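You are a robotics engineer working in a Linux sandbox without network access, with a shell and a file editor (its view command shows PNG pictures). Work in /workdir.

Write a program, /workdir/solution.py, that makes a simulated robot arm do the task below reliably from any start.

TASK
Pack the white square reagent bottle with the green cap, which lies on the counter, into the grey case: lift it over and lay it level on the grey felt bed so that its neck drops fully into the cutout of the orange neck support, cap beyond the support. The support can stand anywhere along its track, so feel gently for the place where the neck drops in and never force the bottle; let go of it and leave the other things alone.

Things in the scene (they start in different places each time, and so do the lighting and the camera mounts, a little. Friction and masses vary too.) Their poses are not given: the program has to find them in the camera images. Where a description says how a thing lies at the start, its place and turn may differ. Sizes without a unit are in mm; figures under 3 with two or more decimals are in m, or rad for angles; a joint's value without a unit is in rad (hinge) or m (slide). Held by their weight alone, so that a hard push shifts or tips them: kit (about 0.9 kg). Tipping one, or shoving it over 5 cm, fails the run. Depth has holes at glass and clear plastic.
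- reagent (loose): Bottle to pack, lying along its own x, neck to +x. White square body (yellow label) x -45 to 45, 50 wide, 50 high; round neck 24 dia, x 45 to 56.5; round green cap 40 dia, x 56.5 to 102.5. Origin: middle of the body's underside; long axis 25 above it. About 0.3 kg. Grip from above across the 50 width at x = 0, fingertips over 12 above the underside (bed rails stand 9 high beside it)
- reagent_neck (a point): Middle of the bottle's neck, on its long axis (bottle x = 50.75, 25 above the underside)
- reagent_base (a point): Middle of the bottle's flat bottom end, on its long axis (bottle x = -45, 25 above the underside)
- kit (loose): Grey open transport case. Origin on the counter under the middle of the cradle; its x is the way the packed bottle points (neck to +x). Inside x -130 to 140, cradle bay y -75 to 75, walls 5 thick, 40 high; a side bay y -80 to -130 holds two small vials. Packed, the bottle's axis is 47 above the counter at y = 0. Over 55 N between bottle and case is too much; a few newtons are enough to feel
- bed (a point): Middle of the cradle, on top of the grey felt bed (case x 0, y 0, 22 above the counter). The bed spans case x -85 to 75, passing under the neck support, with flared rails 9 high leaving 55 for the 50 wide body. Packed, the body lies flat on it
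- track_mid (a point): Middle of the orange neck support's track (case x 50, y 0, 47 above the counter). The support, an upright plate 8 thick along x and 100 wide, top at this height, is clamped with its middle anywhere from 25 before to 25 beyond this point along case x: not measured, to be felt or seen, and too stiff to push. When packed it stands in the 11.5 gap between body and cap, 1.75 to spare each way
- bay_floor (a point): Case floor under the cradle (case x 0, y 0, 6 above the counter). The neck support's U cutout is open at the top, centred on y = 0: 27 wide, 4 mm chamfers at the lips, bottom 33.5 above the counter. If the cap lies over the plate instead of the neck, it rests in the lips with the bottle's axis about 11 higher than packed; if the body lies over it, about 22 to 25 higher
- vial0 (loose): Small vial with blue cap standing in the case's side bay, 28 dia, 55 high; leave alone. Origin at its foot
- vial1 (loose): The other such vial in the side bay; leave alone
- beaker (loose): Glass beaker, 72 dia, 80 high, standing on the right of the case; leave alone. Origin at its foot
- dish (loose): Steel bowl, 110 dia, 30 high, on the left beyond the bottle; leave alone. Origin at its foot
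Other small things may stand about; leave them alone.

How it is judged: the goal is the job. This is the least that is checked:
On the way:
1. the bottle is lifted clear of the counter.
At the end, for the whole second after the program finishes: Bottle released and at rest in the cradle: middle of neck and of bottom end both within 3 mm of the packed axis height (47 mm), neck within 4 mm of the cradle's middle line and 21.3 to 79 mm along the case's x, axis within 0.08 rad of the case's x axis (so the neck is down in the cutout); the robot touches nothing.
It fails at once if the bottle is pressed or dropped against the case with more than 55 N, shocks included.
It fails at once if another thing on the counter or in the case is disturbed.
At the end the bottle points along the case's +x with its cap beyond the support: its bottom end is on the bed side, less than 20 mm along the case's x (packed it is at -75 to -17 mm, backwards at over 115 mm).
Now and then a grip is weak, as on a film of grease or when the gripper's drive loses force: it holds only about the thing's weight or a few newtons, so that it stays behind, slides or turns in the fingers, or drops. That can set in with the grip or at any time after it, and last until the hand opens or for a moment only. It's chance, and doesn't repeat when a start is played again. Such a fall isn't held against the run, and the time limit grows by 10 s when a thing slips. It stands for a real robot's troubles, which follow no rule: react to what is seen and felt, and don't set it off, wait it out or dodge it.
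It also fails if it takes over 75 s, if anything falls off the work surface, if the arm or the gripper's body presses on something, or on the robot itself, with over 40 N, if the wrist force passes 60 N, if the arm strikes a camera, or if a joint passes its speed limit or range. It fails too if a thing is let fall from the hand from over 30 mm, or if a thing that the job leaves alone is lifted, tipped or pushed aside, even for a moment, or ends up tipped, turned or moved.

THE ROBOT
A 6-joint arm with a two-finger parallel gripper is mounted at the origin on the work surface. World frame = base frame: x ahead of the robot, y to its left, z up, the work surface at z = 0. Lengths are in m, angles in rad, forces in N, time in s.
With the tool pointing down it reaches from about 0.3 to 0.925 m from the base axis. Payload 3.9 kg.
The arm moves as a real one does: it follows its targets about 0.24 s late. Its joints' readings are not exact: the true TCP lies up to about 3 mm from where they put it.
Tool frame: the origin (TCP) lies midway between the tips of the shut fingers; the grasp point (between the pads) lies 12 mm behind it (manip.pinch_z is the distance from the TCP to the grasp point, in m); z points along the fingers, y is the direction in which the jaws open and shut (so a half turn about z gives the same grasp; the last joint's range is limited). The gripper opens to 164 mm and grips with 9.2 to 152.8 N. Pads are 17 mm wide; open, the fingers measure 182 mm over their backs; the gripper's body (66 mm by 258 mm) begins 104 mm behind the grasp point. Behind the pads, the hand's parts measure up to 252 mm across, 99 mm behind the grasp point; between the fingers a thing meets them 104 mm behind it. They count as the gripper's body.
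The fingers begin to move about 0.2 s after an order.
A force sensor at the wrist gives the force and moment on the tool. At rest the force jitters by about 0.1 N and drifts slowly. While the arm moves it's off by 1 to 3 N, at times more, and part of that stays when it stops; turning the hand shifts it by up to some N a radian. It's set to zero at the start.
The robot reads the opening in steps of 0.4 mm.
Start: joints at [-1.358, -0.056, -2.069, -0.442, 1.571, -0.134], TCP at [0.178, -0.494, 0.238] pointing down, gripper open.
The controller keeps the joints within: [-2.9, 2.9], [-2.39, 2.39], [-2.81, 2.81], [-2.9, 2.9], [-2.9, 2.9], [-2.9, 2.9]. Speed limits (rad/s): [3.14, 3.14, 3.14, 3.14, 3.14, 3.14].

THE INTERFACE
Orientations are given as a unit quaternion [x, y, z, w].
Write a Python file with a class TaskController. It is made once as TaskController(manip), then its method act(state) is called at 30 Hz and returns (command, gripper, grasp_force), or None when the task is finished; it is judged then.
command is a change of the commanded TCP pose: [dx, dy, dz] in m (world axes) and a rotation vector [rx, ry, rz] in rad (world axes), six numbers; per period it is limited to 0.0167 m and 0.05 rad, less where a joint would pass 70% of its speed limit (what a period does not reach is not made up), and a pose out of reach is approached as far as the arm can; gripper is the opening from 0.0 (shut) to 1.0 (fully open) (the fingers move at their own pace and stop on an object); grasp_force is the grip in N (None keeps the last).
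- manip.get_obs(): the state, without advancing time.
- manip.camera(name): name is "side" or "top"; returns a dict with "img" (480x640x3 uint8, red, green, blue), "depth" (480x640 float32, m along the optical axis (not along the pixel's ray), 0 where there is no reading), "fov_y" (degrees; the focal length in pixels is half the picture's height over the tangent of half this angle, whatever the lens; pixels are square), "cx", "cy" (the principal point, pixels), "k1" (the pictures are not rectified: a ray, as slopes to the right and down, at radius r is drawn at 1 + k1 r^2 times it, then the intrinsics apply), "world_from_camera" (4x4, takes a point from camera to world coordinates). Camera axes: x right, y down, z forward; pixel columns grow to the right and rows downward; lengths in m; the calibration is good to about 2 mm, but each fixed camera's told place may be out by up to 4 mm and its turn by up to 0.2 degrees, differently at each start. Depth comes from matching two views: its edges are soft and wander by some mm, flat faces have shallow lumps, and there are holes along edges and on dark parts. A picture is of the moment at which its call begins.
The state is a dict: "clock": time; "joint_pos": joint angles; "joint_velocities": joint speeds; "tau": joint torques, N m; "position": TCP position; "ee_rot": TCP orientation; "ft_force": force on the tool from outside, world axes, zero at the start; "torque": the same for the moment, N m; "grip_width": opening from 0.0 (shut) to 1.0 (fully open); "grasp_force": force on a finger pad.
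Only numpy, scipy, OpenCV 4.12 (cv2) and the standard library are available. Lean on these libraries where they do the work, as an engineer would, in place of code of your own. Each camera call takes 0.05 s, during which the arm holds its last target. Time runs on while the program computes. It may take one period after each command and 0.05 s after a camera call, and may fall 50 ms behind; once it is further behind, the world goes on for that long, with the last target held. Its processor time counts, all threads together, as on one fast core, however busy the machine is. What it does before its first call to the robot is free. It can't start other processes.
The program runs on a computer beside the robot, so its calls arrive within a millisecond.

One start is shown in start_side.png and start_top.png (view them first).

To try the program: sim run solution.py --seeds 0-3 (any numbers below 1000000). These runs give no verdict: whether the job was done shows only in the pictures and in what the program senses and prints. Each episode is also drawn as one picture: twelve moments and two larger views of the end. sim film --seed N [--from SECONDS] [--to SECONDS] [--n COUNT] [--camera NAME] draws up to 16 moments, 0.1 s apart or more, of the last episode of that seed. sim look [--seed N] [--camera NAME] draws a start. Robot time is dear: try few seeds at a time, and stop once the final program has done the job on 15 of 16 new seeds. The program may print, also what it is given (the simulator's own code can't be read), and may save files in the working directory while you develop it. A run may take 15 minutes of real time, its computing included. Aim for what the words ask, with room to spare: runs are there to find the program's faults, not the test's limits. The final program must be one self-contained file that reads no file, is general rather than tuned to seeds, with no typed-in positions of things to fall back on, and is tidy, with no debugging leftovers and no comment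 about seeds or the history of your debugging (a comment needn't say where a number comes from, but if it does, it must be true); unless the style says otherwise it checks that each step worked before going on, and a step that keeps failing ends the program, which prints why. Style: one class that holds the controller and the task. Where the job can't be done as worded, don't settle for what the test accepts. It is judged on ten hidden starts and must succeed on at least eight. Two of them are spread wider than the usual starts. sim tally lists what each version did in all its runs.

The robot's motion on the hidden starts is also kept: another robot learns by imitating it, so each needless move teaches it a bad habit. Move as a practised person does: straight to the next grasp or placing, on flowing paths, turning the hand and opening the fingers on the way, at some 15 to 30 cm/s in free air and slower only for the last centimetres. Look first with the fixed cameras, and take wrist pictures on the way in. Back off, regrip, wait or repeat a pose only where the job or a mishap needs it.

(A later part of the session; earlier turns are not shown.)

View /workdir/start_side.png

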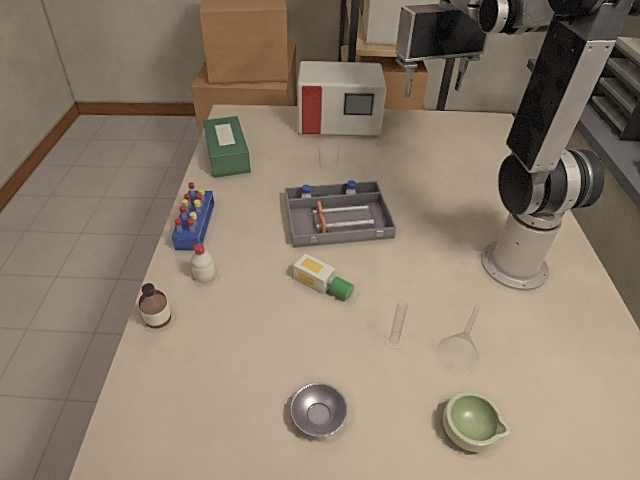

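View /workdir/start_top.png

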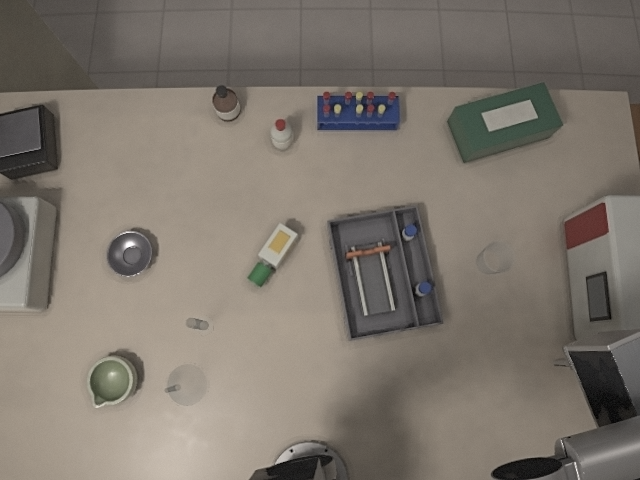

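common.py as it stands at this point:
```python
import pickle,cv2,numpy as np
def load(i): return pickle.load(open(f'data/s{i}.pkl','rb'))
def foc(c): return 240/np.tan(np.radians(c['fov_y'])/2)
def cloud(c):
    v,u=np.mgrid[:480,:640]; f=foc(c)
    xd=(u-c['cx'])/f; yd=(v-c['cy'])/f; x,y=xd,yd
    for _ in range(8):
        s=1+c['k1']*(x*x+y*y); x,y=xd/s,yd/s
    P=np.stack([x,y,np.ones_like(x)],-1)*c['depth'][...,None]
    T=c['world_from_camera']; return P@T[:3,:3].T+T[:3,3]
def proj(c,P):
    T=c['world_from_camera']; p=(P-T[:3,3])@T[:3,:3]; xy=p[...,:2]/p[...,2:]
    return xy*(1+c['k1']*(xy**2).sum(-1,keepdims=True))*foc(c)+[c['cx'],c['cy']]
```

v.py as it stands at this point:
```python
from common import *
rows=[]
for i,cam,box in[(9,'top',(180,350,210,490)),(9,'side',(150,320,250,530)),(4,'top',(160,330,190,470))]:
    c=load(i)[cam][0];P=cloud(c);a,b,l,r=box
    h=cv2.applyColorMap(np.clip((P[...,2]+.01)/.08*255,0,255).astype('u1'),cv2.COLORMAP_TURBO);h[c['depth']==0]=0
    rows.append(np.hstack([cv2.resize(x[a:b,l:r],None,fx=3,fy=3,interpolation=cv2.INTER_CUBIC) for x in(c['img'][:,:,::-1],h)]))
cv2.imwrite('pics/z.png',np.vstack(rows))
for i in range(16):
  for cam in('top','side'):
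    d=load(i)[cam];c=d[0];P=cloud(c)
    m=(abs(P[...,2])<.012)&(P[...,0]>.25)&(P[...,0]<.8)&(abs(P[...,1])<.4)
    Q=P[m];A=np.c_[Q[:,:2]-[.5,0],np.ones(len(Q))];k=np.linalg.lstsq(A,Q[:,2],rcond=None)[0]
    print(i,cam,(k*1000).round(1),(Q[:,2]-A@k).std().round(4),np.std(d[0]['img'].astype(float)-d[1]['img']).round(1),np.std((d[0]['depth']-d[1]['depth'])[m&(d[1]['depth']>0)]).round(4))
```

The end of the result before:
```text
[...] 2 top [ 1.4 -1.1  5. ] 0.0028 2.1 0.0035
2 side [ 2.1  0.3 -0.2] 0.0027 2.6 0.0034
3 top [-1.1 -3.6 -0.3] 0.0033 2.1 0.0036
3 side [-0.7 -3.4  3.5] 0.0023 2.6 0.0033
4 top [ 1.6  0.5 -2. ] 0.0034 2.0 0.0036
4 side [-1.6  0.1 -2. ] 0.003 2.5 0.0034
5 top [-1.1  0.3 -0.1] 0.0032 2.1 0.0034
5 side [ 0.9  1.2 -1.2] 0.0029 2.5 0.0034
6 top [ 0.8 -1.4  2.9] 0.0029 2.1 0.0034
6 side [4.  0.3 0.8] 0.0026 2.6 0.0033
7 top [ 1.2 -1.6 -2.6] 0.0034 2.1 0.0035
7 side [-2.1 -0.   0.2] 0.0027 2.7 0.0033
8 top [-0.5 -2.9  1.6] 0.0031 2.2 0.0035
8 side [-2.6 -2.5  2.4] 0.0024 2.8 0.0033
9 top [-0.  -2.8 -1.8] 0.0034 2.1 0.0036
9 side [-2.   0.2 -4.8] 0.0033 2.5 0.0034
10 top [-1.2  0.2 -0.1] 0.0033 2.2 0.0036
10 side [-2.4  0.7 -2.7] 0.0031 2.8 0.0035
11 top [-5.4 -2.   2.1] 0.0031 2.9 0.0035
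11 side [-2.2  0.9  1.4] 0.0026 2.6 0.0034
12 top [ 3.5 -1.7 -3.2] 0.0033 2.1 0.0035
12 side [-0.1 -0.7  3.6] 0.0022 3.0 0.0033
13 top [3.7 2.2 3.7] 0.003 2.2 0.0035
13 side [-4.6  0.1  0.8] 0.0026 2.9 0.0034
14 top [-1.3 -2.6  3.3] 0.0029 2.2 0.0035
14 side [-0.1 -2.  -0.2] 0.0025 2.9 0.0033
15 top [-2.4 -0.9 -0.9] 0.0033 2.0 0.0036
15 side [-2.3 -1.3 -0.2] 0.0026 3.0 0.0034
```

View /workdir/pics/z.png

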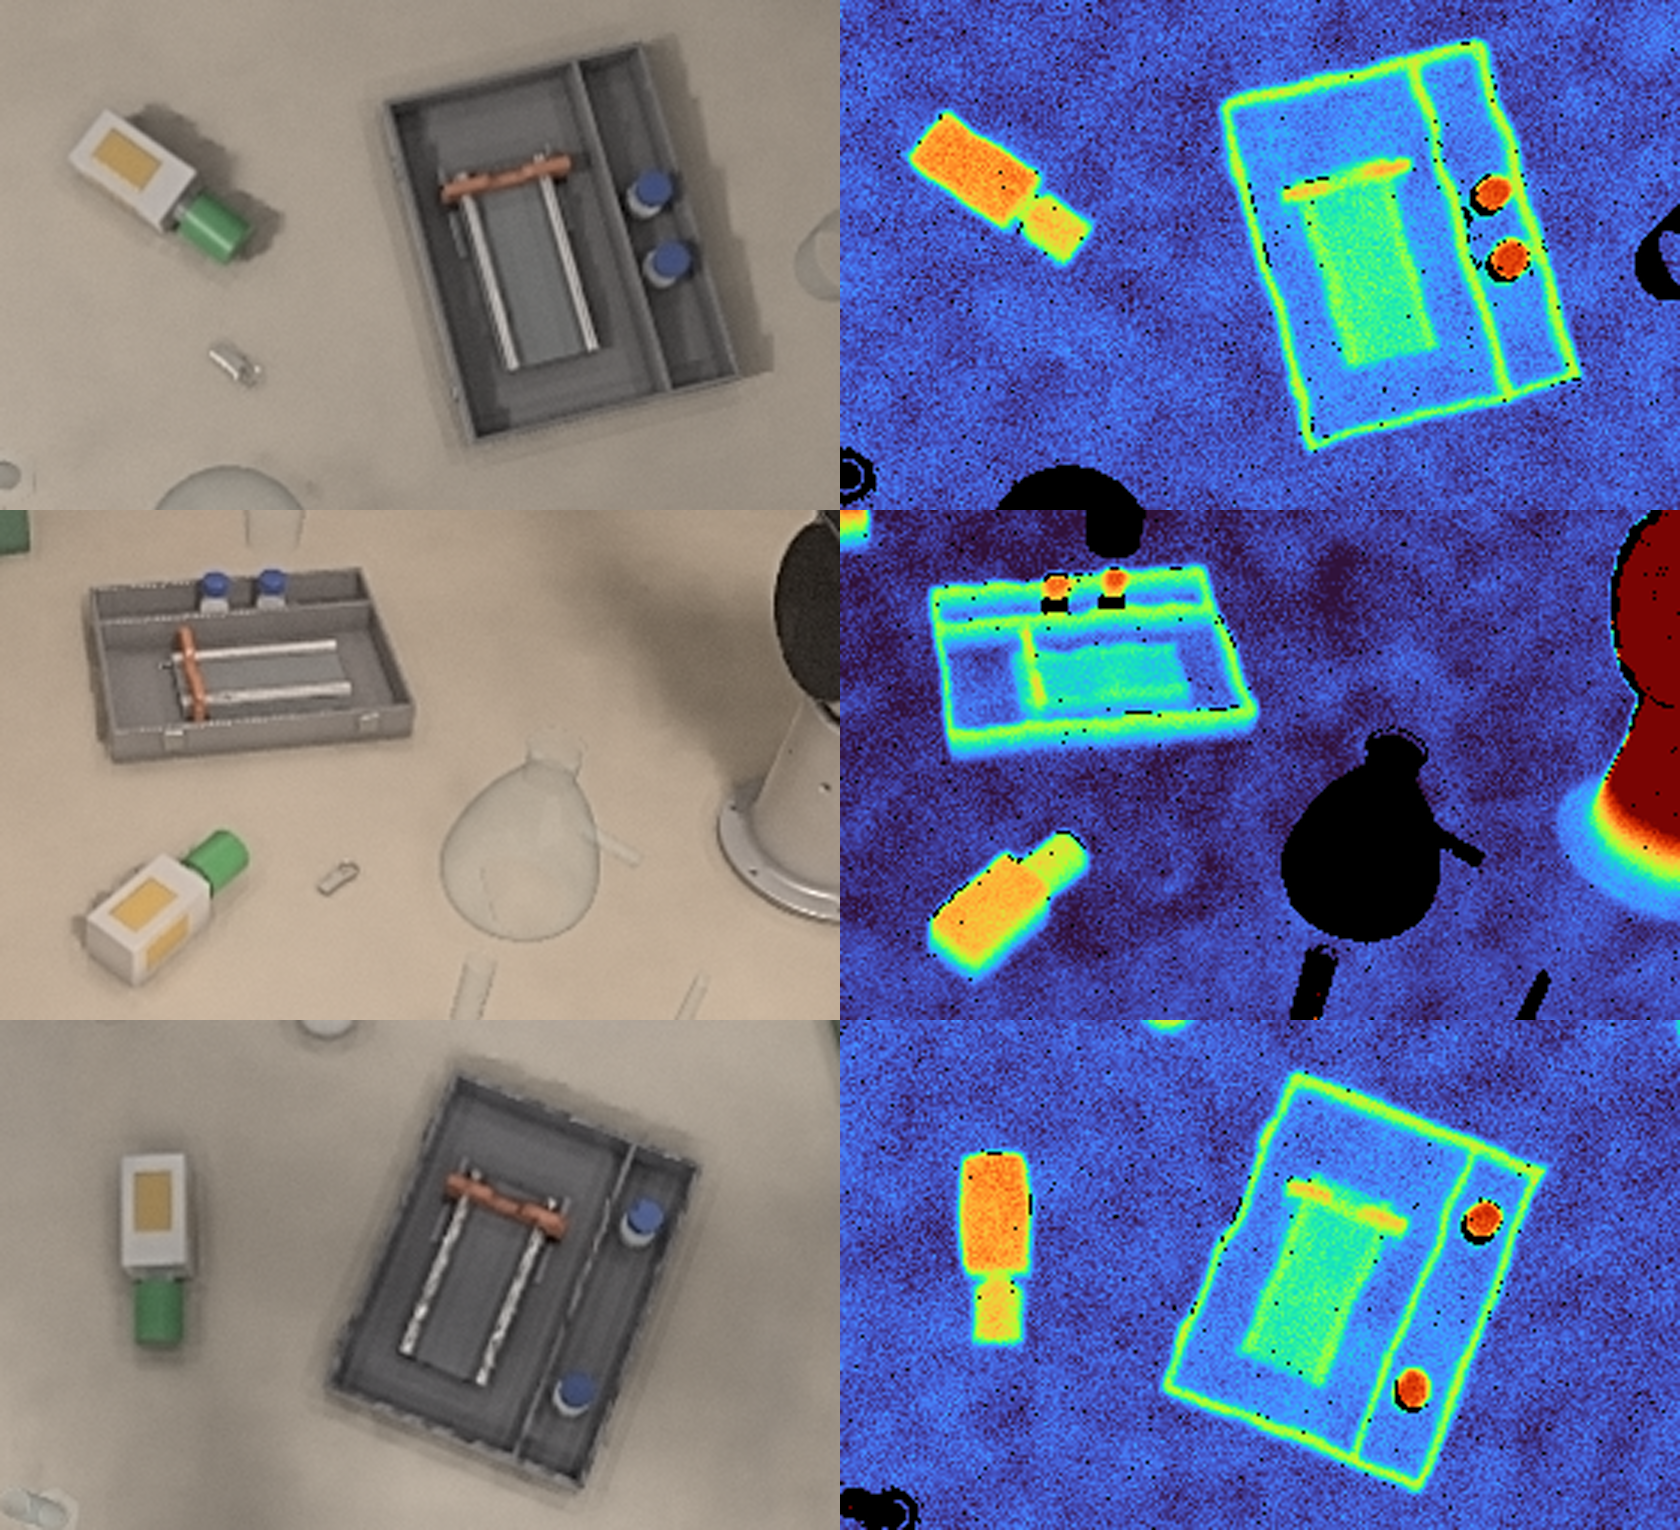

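```bash
cd /workdir; cat > v.py <<'E'
from common import *
rows=[]
for i in(0,3,11,12):
  row=[]
  for cam in('top','side'):
    d=load(i)[cam];c=d[0];P=cloud(c);im=((c['img'].astype('f4')+d[1]['img'])/2).astype('u1')
    hsv=cv2.cvtColor(im,cv2.COLOR_RGB2HSV);roi=(P[...,0]>.3)&(P[...,0]<.75)&(abs(P[...,1])<.4)&(P[...,2]>.015)&(P[...,2]<.06)
    for lo,hi,s in((3,14,120),(15,32,110)):
        m=roi&(hsv[...,0]>=lo)&(hsv[...,0]<=hi)&(hsv[...,1]>s)
        v,u=np.median(np.argwhere(m),0).astype(int)
        if lo==3: v,u=(v+12,u) if cam=='top' else (v,u+15)
        print(i,cam,m.sum(),np.median(hsv[m],0))
        row.append(cv2.resize(im[v-42:v+42,u-42:u+42,::-1],None,fx=5.5,fy=5.5,interpolation=cv2.INTER_CUBIC))
  rows.append(np.hstack(row))
cv2.imwrite('pics/z.png',np.vstack(rows))
E
python3 v.py
```

View /workdir/pics/z.png

```text
0 top 17 [ 10. 126.  75.]
0 top 77 [ 21. 113. 199.]
0 side 151 [ 10. 134. 160.]
0 side 229 [ 21. 131. 209.]
3 top 14 [  9. 130.  56.]
3 top 14 [ 18. 111. 175.]
3 side 42 [ 10. 138.  89.]
3 side 208 [ 18. 128. 198.]
11 top 13 [  8. 134.  28.]
11 top 115 [ 19. 118. 153.]
11 side 9 [  8. 125. 106.]
11 side 250 [ 18.  123.5 171. ]
12 top 32 [  9.  127.5  77.5]
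12 top 65 [ 20. 113. 175.]
12 side 90 [ 10.  138.5  66. ]
12 side 133 [ 20. 146. 110.]
```

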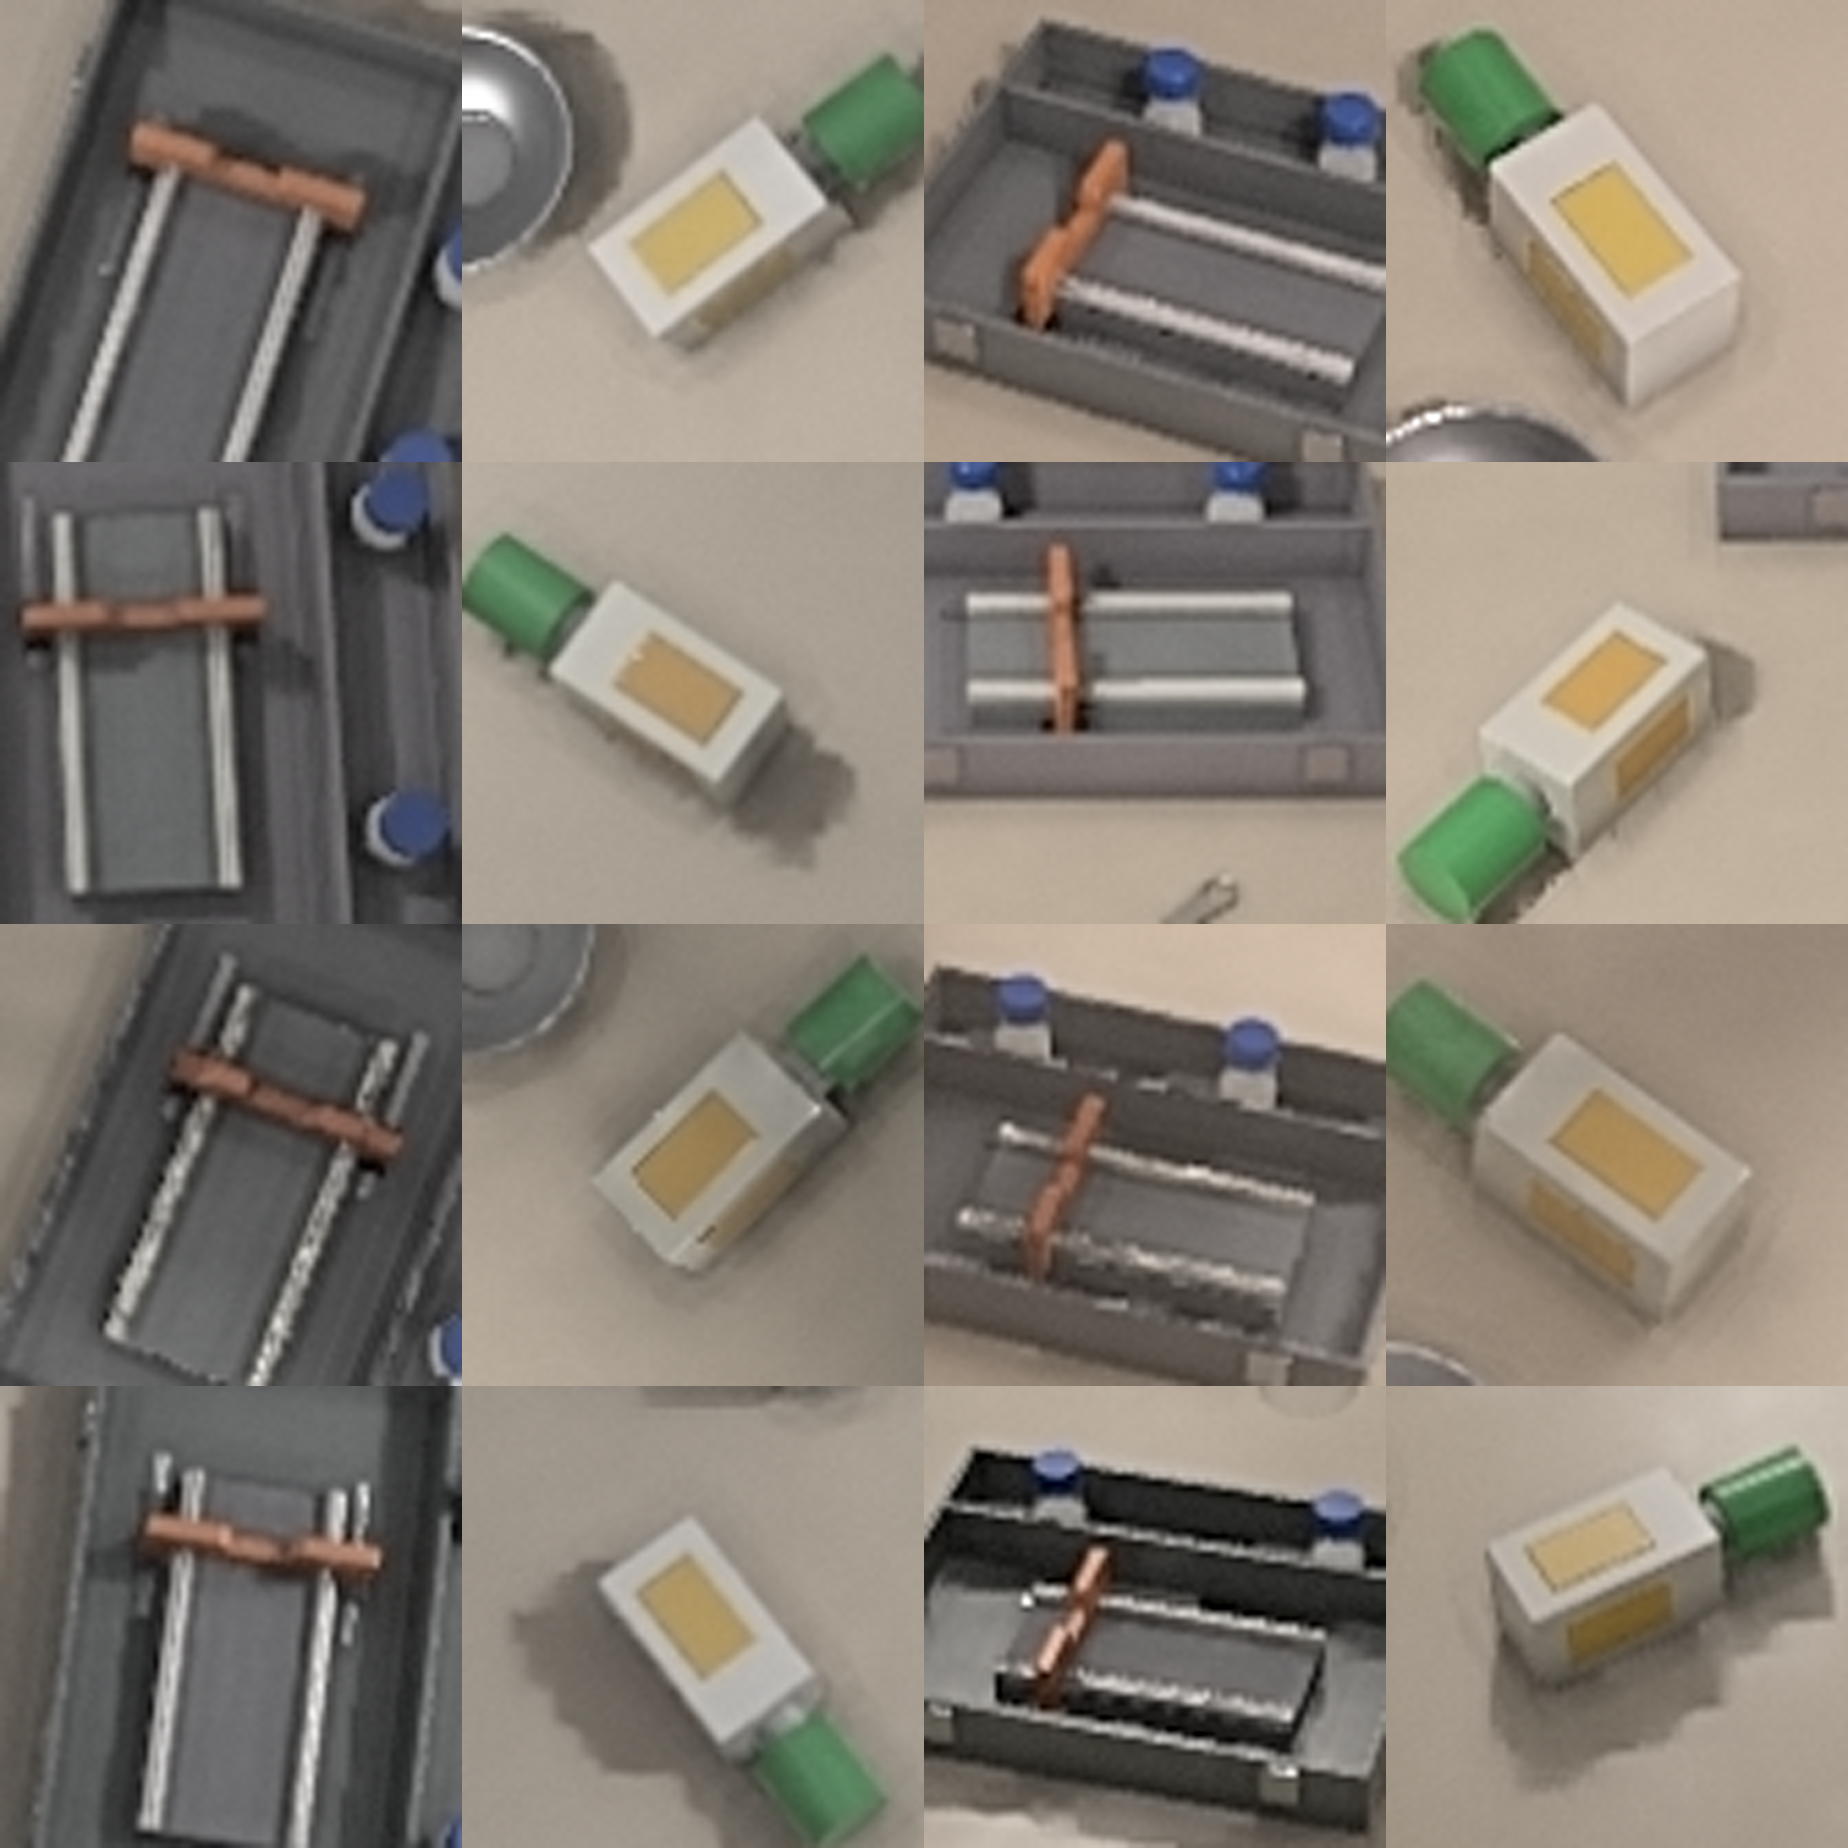

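```bash
cd /workdir; cat > vis.py <<'E'
from types import SimpleNamespace
import cv2
import numpy as np
from scipy.optimize import least_squares
from scipy.spatial.transform import Rotation

MM = 1e-3
BODY = np.array([[-45, -25, -25], [45, 25, 25]]) * MM
CAP_X, CAP_R = (56.5 * MM, 102.5 * MM), 20 * MM
CAP_MID = np.array([79.5 * MM, 0, 0])
NECK = np.array([50.75 * MM, 0, 0])
CASE = np.array([[-135, -135, 0], [145, 80, 40]]) * MM
CASE_AXIS_Z = 47*MM

class V:
    def __init__(self):
        self.rays={}; self.shift={'top':np.zeros(3),'side':np.zeros(3)}
    def view(self, name, shot):
        focal = 240 / np.tan(np.radians(shot["fov_y"]) / 2)
        if name not in self.rays:
            K = np.array([[focal, 0, shot["cx"]], [0, focal, shot["cy"]], [0, 0, 1]])
            pixels = np.mgrid[:480, :640][::-1].reshape(2, -1).T.astype(np.float32)
            slopes = cv2.undistortPoints(pixels[:, None], K, np.array([shot["k1"], 0, 0, 0]))
            self.rays[name] = np.dstack([slopes.reshape(480, 640, 2), np.ones((480, 640), np.float32)])
        T = shot["world_from_camera"]
        return SimpleNamespace(name=name, img=shot["img"], depth=shot["depth"], focal=focal, k1=shot["k1"],
                               centre=np.array([shot["cx"], shot["cy"]]), R=T[:3, :3], eye=T[:3, 3] + self.shift[name])
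    def cloud(self, view):
        return cv2.transform(self.rays[view.name] * view.depth[..., None], np.c_[view.R, view.eye])
    @staticmethod
    def project(view, points):
        p = (points - view.eye) @ view.R
        slope = p[..., :2] / p[..., 2:]
        return view.centre + view.focal * slope * (1 + view.k1 * (slope ** 2).sum(-1, keepdims=True)), p[..., 2]
    @staticmethod
    def place(pose, points):
        return points @ Rotation.from_euler("ZYX", pose[3:6]).as_matrix().T + pose[:3]
    @staticmethod
    def local(pose, points):
        return (points - pose[:3]) @ Rotation.from_euler("ZYX", pose[3:6]).as_matrix()
    @staticmethod
    def hidden(points, eye, box):
        ray = eye - points
        t = (box[:, None] - points) / np.where(abs(ray) < 1e-9, 1e-9, ray)
        enter, leave = t.min(0).max(-1), t.max(0).min(-1)
        return (leave > np.maximum(enter, 0) + 1e-4)
    @staticmethod
    def segment(a, b, step=4*MM):
        a,b=np.asarray(a,float),np.asarray(b,float)
        length = np.linalg.norm(b - a); n = max(int(length / step), 2)
        return np.c_[a + np.linspace(0, 1, n + 2)[1:-1, None] * (b - a), np.tile((b - a) / length, (n, 1))]
    def box_edges(self, box, step=4*MM):
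        out=[]
        for axis in range(3):
            u, v = (axis + 1) % 3, (axis + 2) % 3
            for i in (0, 1):
                for j in (0, 1):
                    ends = box.copy(); ends[:, u], ends[:, v] = box[i, u], box[j, v]
                    out.append(self.segment(*ends, step))
        return np.vstack(out)
    def bottle_edges(self, eye):
        e=[self.box_edges(BODY)]
        toward = np.arctan2(eye[2], eye[1])
        for a in (toward - np.pi / 2, toward + np.pi / 2):
            y, z = CAP_R * np.cos(a), CAP_R * np.sin(a)
            e.append(self.segment([CAP_X[0], y, z], [CAP_X[1], y, z], 3*MM))
        a = np.linspace(0, 2 * np.pi, 40, endpoint=False)
        for x, sign in zip(CAP_X, (-1, 1)):
            rim = np.c_[np.full(40, x), CAP_R * np.cos(a), CAP_R * np.sin(a), 0 * a, -np.sin(a), np.cos(a)]
            side=np.cos(a - toward)
            e.append(rim[side < -0.3] if sign*(eye[0]-x)>0 else rim[side > 0.3])
        e=np.vstack(e)
        cap=np.array([[CAP_X[0],-CAP_R,-CAP_R],[CAP_X[1],CAP_R,CAP_R]])
        return e[~self.hidden(e[:,:3],eye,BODY)&~((e[:,0]<.05)&self.hidden(e[:,:3],eye,cap))]
    def case_edges(self, eye):
        e=self.box_edges(CASE, 8*MM)
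        p=e[:,:3]
        faces=((p==CASE[0])&(eye<CASE[0])|(p==CASE[1])&(eye>CASE[1])).sum(1)
        return e[faces==1]
    def match(self, view, pose, edges, reach, mix=None):
        pts=self.place(pose, edges[:,:3])
        px, rng = self.project(view, pts)
        along = self.project(view, self.place(pose, edges[:,:3]+MM*edges[:,3:]))[0]-px
        along/=np.linalg.norm(along,axis=1,keepdims=True)
        normal=along[:,::-1]*[-1,1]
        off=np.arange(-reach-1,reach+1.01,.25)
        grid=(px[:,None]+off[:,None]*normal[:,None])
        if not hasattr(view,'f'): view.f=view.img.astype(np.float32)
        prof=sum(cv2.remap(view.f,(grid+k*along[:,None]).astype(np.float32),None,cv2.INTER_LINEAR) for k in(-.8,0,.8))/3
        g=prof[:,6:]-prof[:,:-6]; off=off[3:-3]
        if mix is None:
            grey=g.mean(-1); s=np.sqrt(grey**2+4*((g-grey[...,None])**2).mean(-1))
        else: s=np.abs(g@mix)
        peak=np.zeros_like(s,bool); peak[:,1:-1]=(s[:,1:-1]>=s[:,:-2])&(s[:,1:-1]>=s[:,2:])
        score=peak*np.minimum(s,60)*np.exp(-.5*(off/(.6*reach))**2)
        k=score.argmax(1).clip(1,len(off)-2); i=np.arange(len(k))
        a,b,c=s[i,k-1],s[i,k],s[i,k+1]
        d=off[k]+.25*np.clip(.5*(a-c)/np.minimum(a-2*b+c,-1e-6),-1,1)
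        w=np.clip((b-5)/20,0,1)*peak[i,k]
        seen=cv2.remap(view.depth,px[None].astype(np.float32),None,cv2.INTER_NEAREST)[0]
        w*=~((seen>0)&(seen<rng-.02))
        return px+d[:,None]*normal, normal, w
    def fit(self, views, pose, model, sigma, reaches=(5,3,2,2), mix=None):
        prior=np.array(pose,float); pose=prior.copy(); sigma=np.array(sigma,float); free=sigma>0
        def full(x):
            p=prior.copy(); p[free]+=x*sigma[free]; return p
        x=np.zeros(free.sum())
        for reach in reaches:
            M=[]
            for v in views:
                e=model(self.local(pose,v.eye)); M.append((v,e[:,:3],*self.match(v,pose,e,reach,mix)))
            def res(x):
                p=full(x)
                return np.concatenate([w*((self.project(v,self.place(p,e))[0]-t)*n).sum(1) for v,e,t,n,w in M]+[.3*x])
            sol=least_squares(res,x,loss='cauchy',f_scale=.15*reach,max_nfev=6,diff_step=None)
            x=sol.x; pose=full(x)
        self.M=M
        w=np.concatenate([m[4] for m in M]); r=sol.fun[:len(w)]
        return pose, np.mean((w>.3)&(abs(r)<.6*w))
    def level(self, view):
        P=self.cloud(view)[::3,::3]
        m=(abs(P[...,2])<.015)&(abs(P[...,0]-.55)<.25)&(abs(P[...,1])<.4)
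        dz=np.median(P[...,2][m]); self.shift[view.name][2]-=dz; view.eye[2]-=dz
    def blobs(self, mask, least):
        n,lab,st,_=cv2.connectedComponentsWithStats(mask.astype(np.uint8))
        return [lab==k for k in range(1,n) if least[0]<=st[k,4]<=least[1]]
    def rough_case(self, view):
        P=self.cloud(view); hsv=cv2.cvtColor(view.img,cv2.COLOR_RGB2HSV)
        raised=(view.depth>0)&(P[...,2]>.02)&(P[...,2]<.07)
        orange=raised&(hsv[...,0]>=3)&(hsv[...,0]<=13)&(hsv[...,1]>85)
        n,lab,st,_=cv2.connectedComponentsWithStats(cv2.morphologyEx(raised.astype('u1'),cv2.MORPH_CLOSE,np.ones((3,3))))
        for k in np.argsort(-st[:,4])[:20]:
            if k==0: continue
            x,y,w,h,_=st[k]; s=np.s_[y:y+h,x:x+w]
            c,size,ang=cv2.minAreaRect(P[s][(lab[s]==k)&raised[s]][:,:2].copy())
            if abs(max(size)-.285)>.025 or abs(min(size)-.22)>.025: continue
            yaw=np.radians(ang+(90 if size[1]>size[0] else 0))
            pose=np.array([*c,0,yaw,0,0]); o=self.local(pose,P[s][orange[s]])
            o=o[(abs(o[:,0])<.1)&(abs(o[:,1])<.09)]
            if len(o)<20: continue
            o=np.median(o,0)
            if o[0]<0: pose[3]+=np.pi
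            pose[:3]=self.place(pose,-CASE.mean(0)*[1,1,0]); pose[3]=(pose[3]+np.pi)%(2*np.pi)-np.pi
            return pose, abs(o[0])+.005
    def rough_bottle(self, view):
        P=self.cloud(view); hsv=cv2.cvtColor(view.img,cv2.COLOR_RGB2HSV)
        green=(hsv[...,0]>45)&(hsv[...,0]<80)&(hsv[...,1]>70)&(view.depth>0)&(P[...,2]>.01)&(P[...,2]<.2)
        best=(0,None)
        for b in self.blobs(green,(80,900)):
            c=P[b].mean(0); ray=c-view.eye; c=c+.014*ray/np.linalg.norm(ray)
            yaw=np.radians(np.arange(0,360,2.)); 
            R=Rotation.from_euler('Z',yaw).as_matrix()
            g=np.mgrid[-.04:.041:.01,-.02:.021:.01,.025:.026].reshape(3,-1).T
            pts=c+np.einsum('kij,nj->kni',R,g-CAP_MID)
            px,rng=self.project(view,pts)
            seen=cv2.remap(view.depth,px.astype('f4'),None,cv2.INTER_NEAREST)
            sc=np.exp(-.5*((seen-rng)/.008)**2).mean(1); k=sc.argmax()
            if sc[k]>best[0]: best=(sc[k],np.r_[c-R[k]@CAP_MID,yaw[k],0,0])
        return best
    def plate_edges(self, eye):
        x=-np.sign(eye[0])*4*MM
        return np.vstack([self.segment([x,s*.018,0],[x,s*.05,0],2*MM) for s in(-1,1)])
E
cat > t.py <<'E'
from common import load
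from vis import *
import time
np.set_printoptions(precision=1,suppress=True,linewidth=200)
rows=[]
def draw(vs,M,c):
    out=[]
    for v,e,t,n,w in M:
        u=t.mean(0).astype(int)-c; im=cv2.resize(v.img[u[1]:u[1]+2*c,u[0]:u[0]+2*c,::-1],(400,400),interpolation=cv2.INTER_CUBIC);k=200/c
        for p,ww in zip(vs.project(v,vs.place(vs.last,e))[0],w): cv2.circle(im,tuple(((p-u+.5)*k).astype(int)),1,(0,0,255) if ww>.3 else(255,0,0),-1)
        out.append(im)
    return out
for i in range(16):
    d=load(i);s=V();vs=[s.view(n,d[n][0]) for n in('top','side')]
    t0=time.time()
    for v in vs:s.level(v)
    c0,s0=s.rough_case(vs[0]); cs=[s.fit([v],c0,s.case_edges,[.01,.01,0,.05,0,0],(6,4,2,2)) for v in vs]
    mean=(cs[0][0]+cs[1][0])/2
    for v,(c,q) in zip(vs,cs): v.eye+=(mean-c)[:3]
    p0=mean.copy();p0[:3]=s.place(mean,np.array([s0,0,.047]))
    pl=[]
    for mix in(None,np.array([2,-1,-1.]),np.array([1.,0,0])):
      for v in vs:
        p,q=s.fit([v],p0,s.plate_edges,[.01,.01,0,0,0,0],(3,2,1.5),mix); pl.append(s.local(mean,p[:3])[0]*1e3)
    sc,b0=s.rough_bottle(vs[0]);b0[2]=.025
    bs=[s.fit([v],b0,s.bottle_edges,[.01,.01,0,.1,0,0]) for v in vs]
    b,q=s.fit(vs,b0,s.bottle_edges,[.01,.01,.01,.1,.1,.1]);s.last=b
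    if i in(0,4,11,12,13,7,3,9):rows.append(np.hstack(draw(s,s.M,45)))
    print(i,'case',mean[[0,1,3]]*1e3,'d',(cs[0][0]-cs[1][0])[[0,1,3]]*1e3,'q %.2f %.2f'%(cs[0][1],cs[1][1]),'s %.1f'%(s0*1e3),np.array(pl),'\n     bot %.2f'%sc,b*1e3,(b0-b)[[0,1,3]]*1e3,(bs[0][0]-bs[1][0])[[0,1,3]]*1e3,'q %.2f %.2f'%(bs[0][1],bs[1][1]),'%.2f'%(time.time()-t0))
cv2.imwrite('pics/z.png',np.vstack([np.hstack(rows[k:k+2]) for k in range(0,8,2)]))
E
python3 t.py
```

View /workdir/pics/z.png

```text
0 case [ 546.1  -50.4 -340.4] d [15.  -0.6 -8.4] q 0.39 0.70 s 58.9 [55.7 56.2 56.5 67.3 55.7 56.2] 
     bot 0.79 [ 523.   311.4   14.2 5378.6    2.4   -1.3] [-4.5 -3.3 31.9] [-10.3   0.8  -6.1] q 0.71 0.82 0.18
1 case [ 527.5 -173.7  312. ] d [-3.1 13.  -0.1] q 0.61 0.73 s 38.1 [33.6 36.3 34.9 35.3 33.6 36.3] 
     bot 0.79 [557.2 255.4  16.4 514.7  -7.1  -8.9] [  0.7   2.5 -26. ] [-1.1 -8.2 11.6] q 0.66 0.76 0.15
Traceback (most recent call last):
  File "/workdir/t.py", line 25, in <module>
    sc,b0=s.rough_bottle(vs[0]);b0[2]=.025
                                ~~^^^
TypeError: 'NoneType' object does not support item assignment
```

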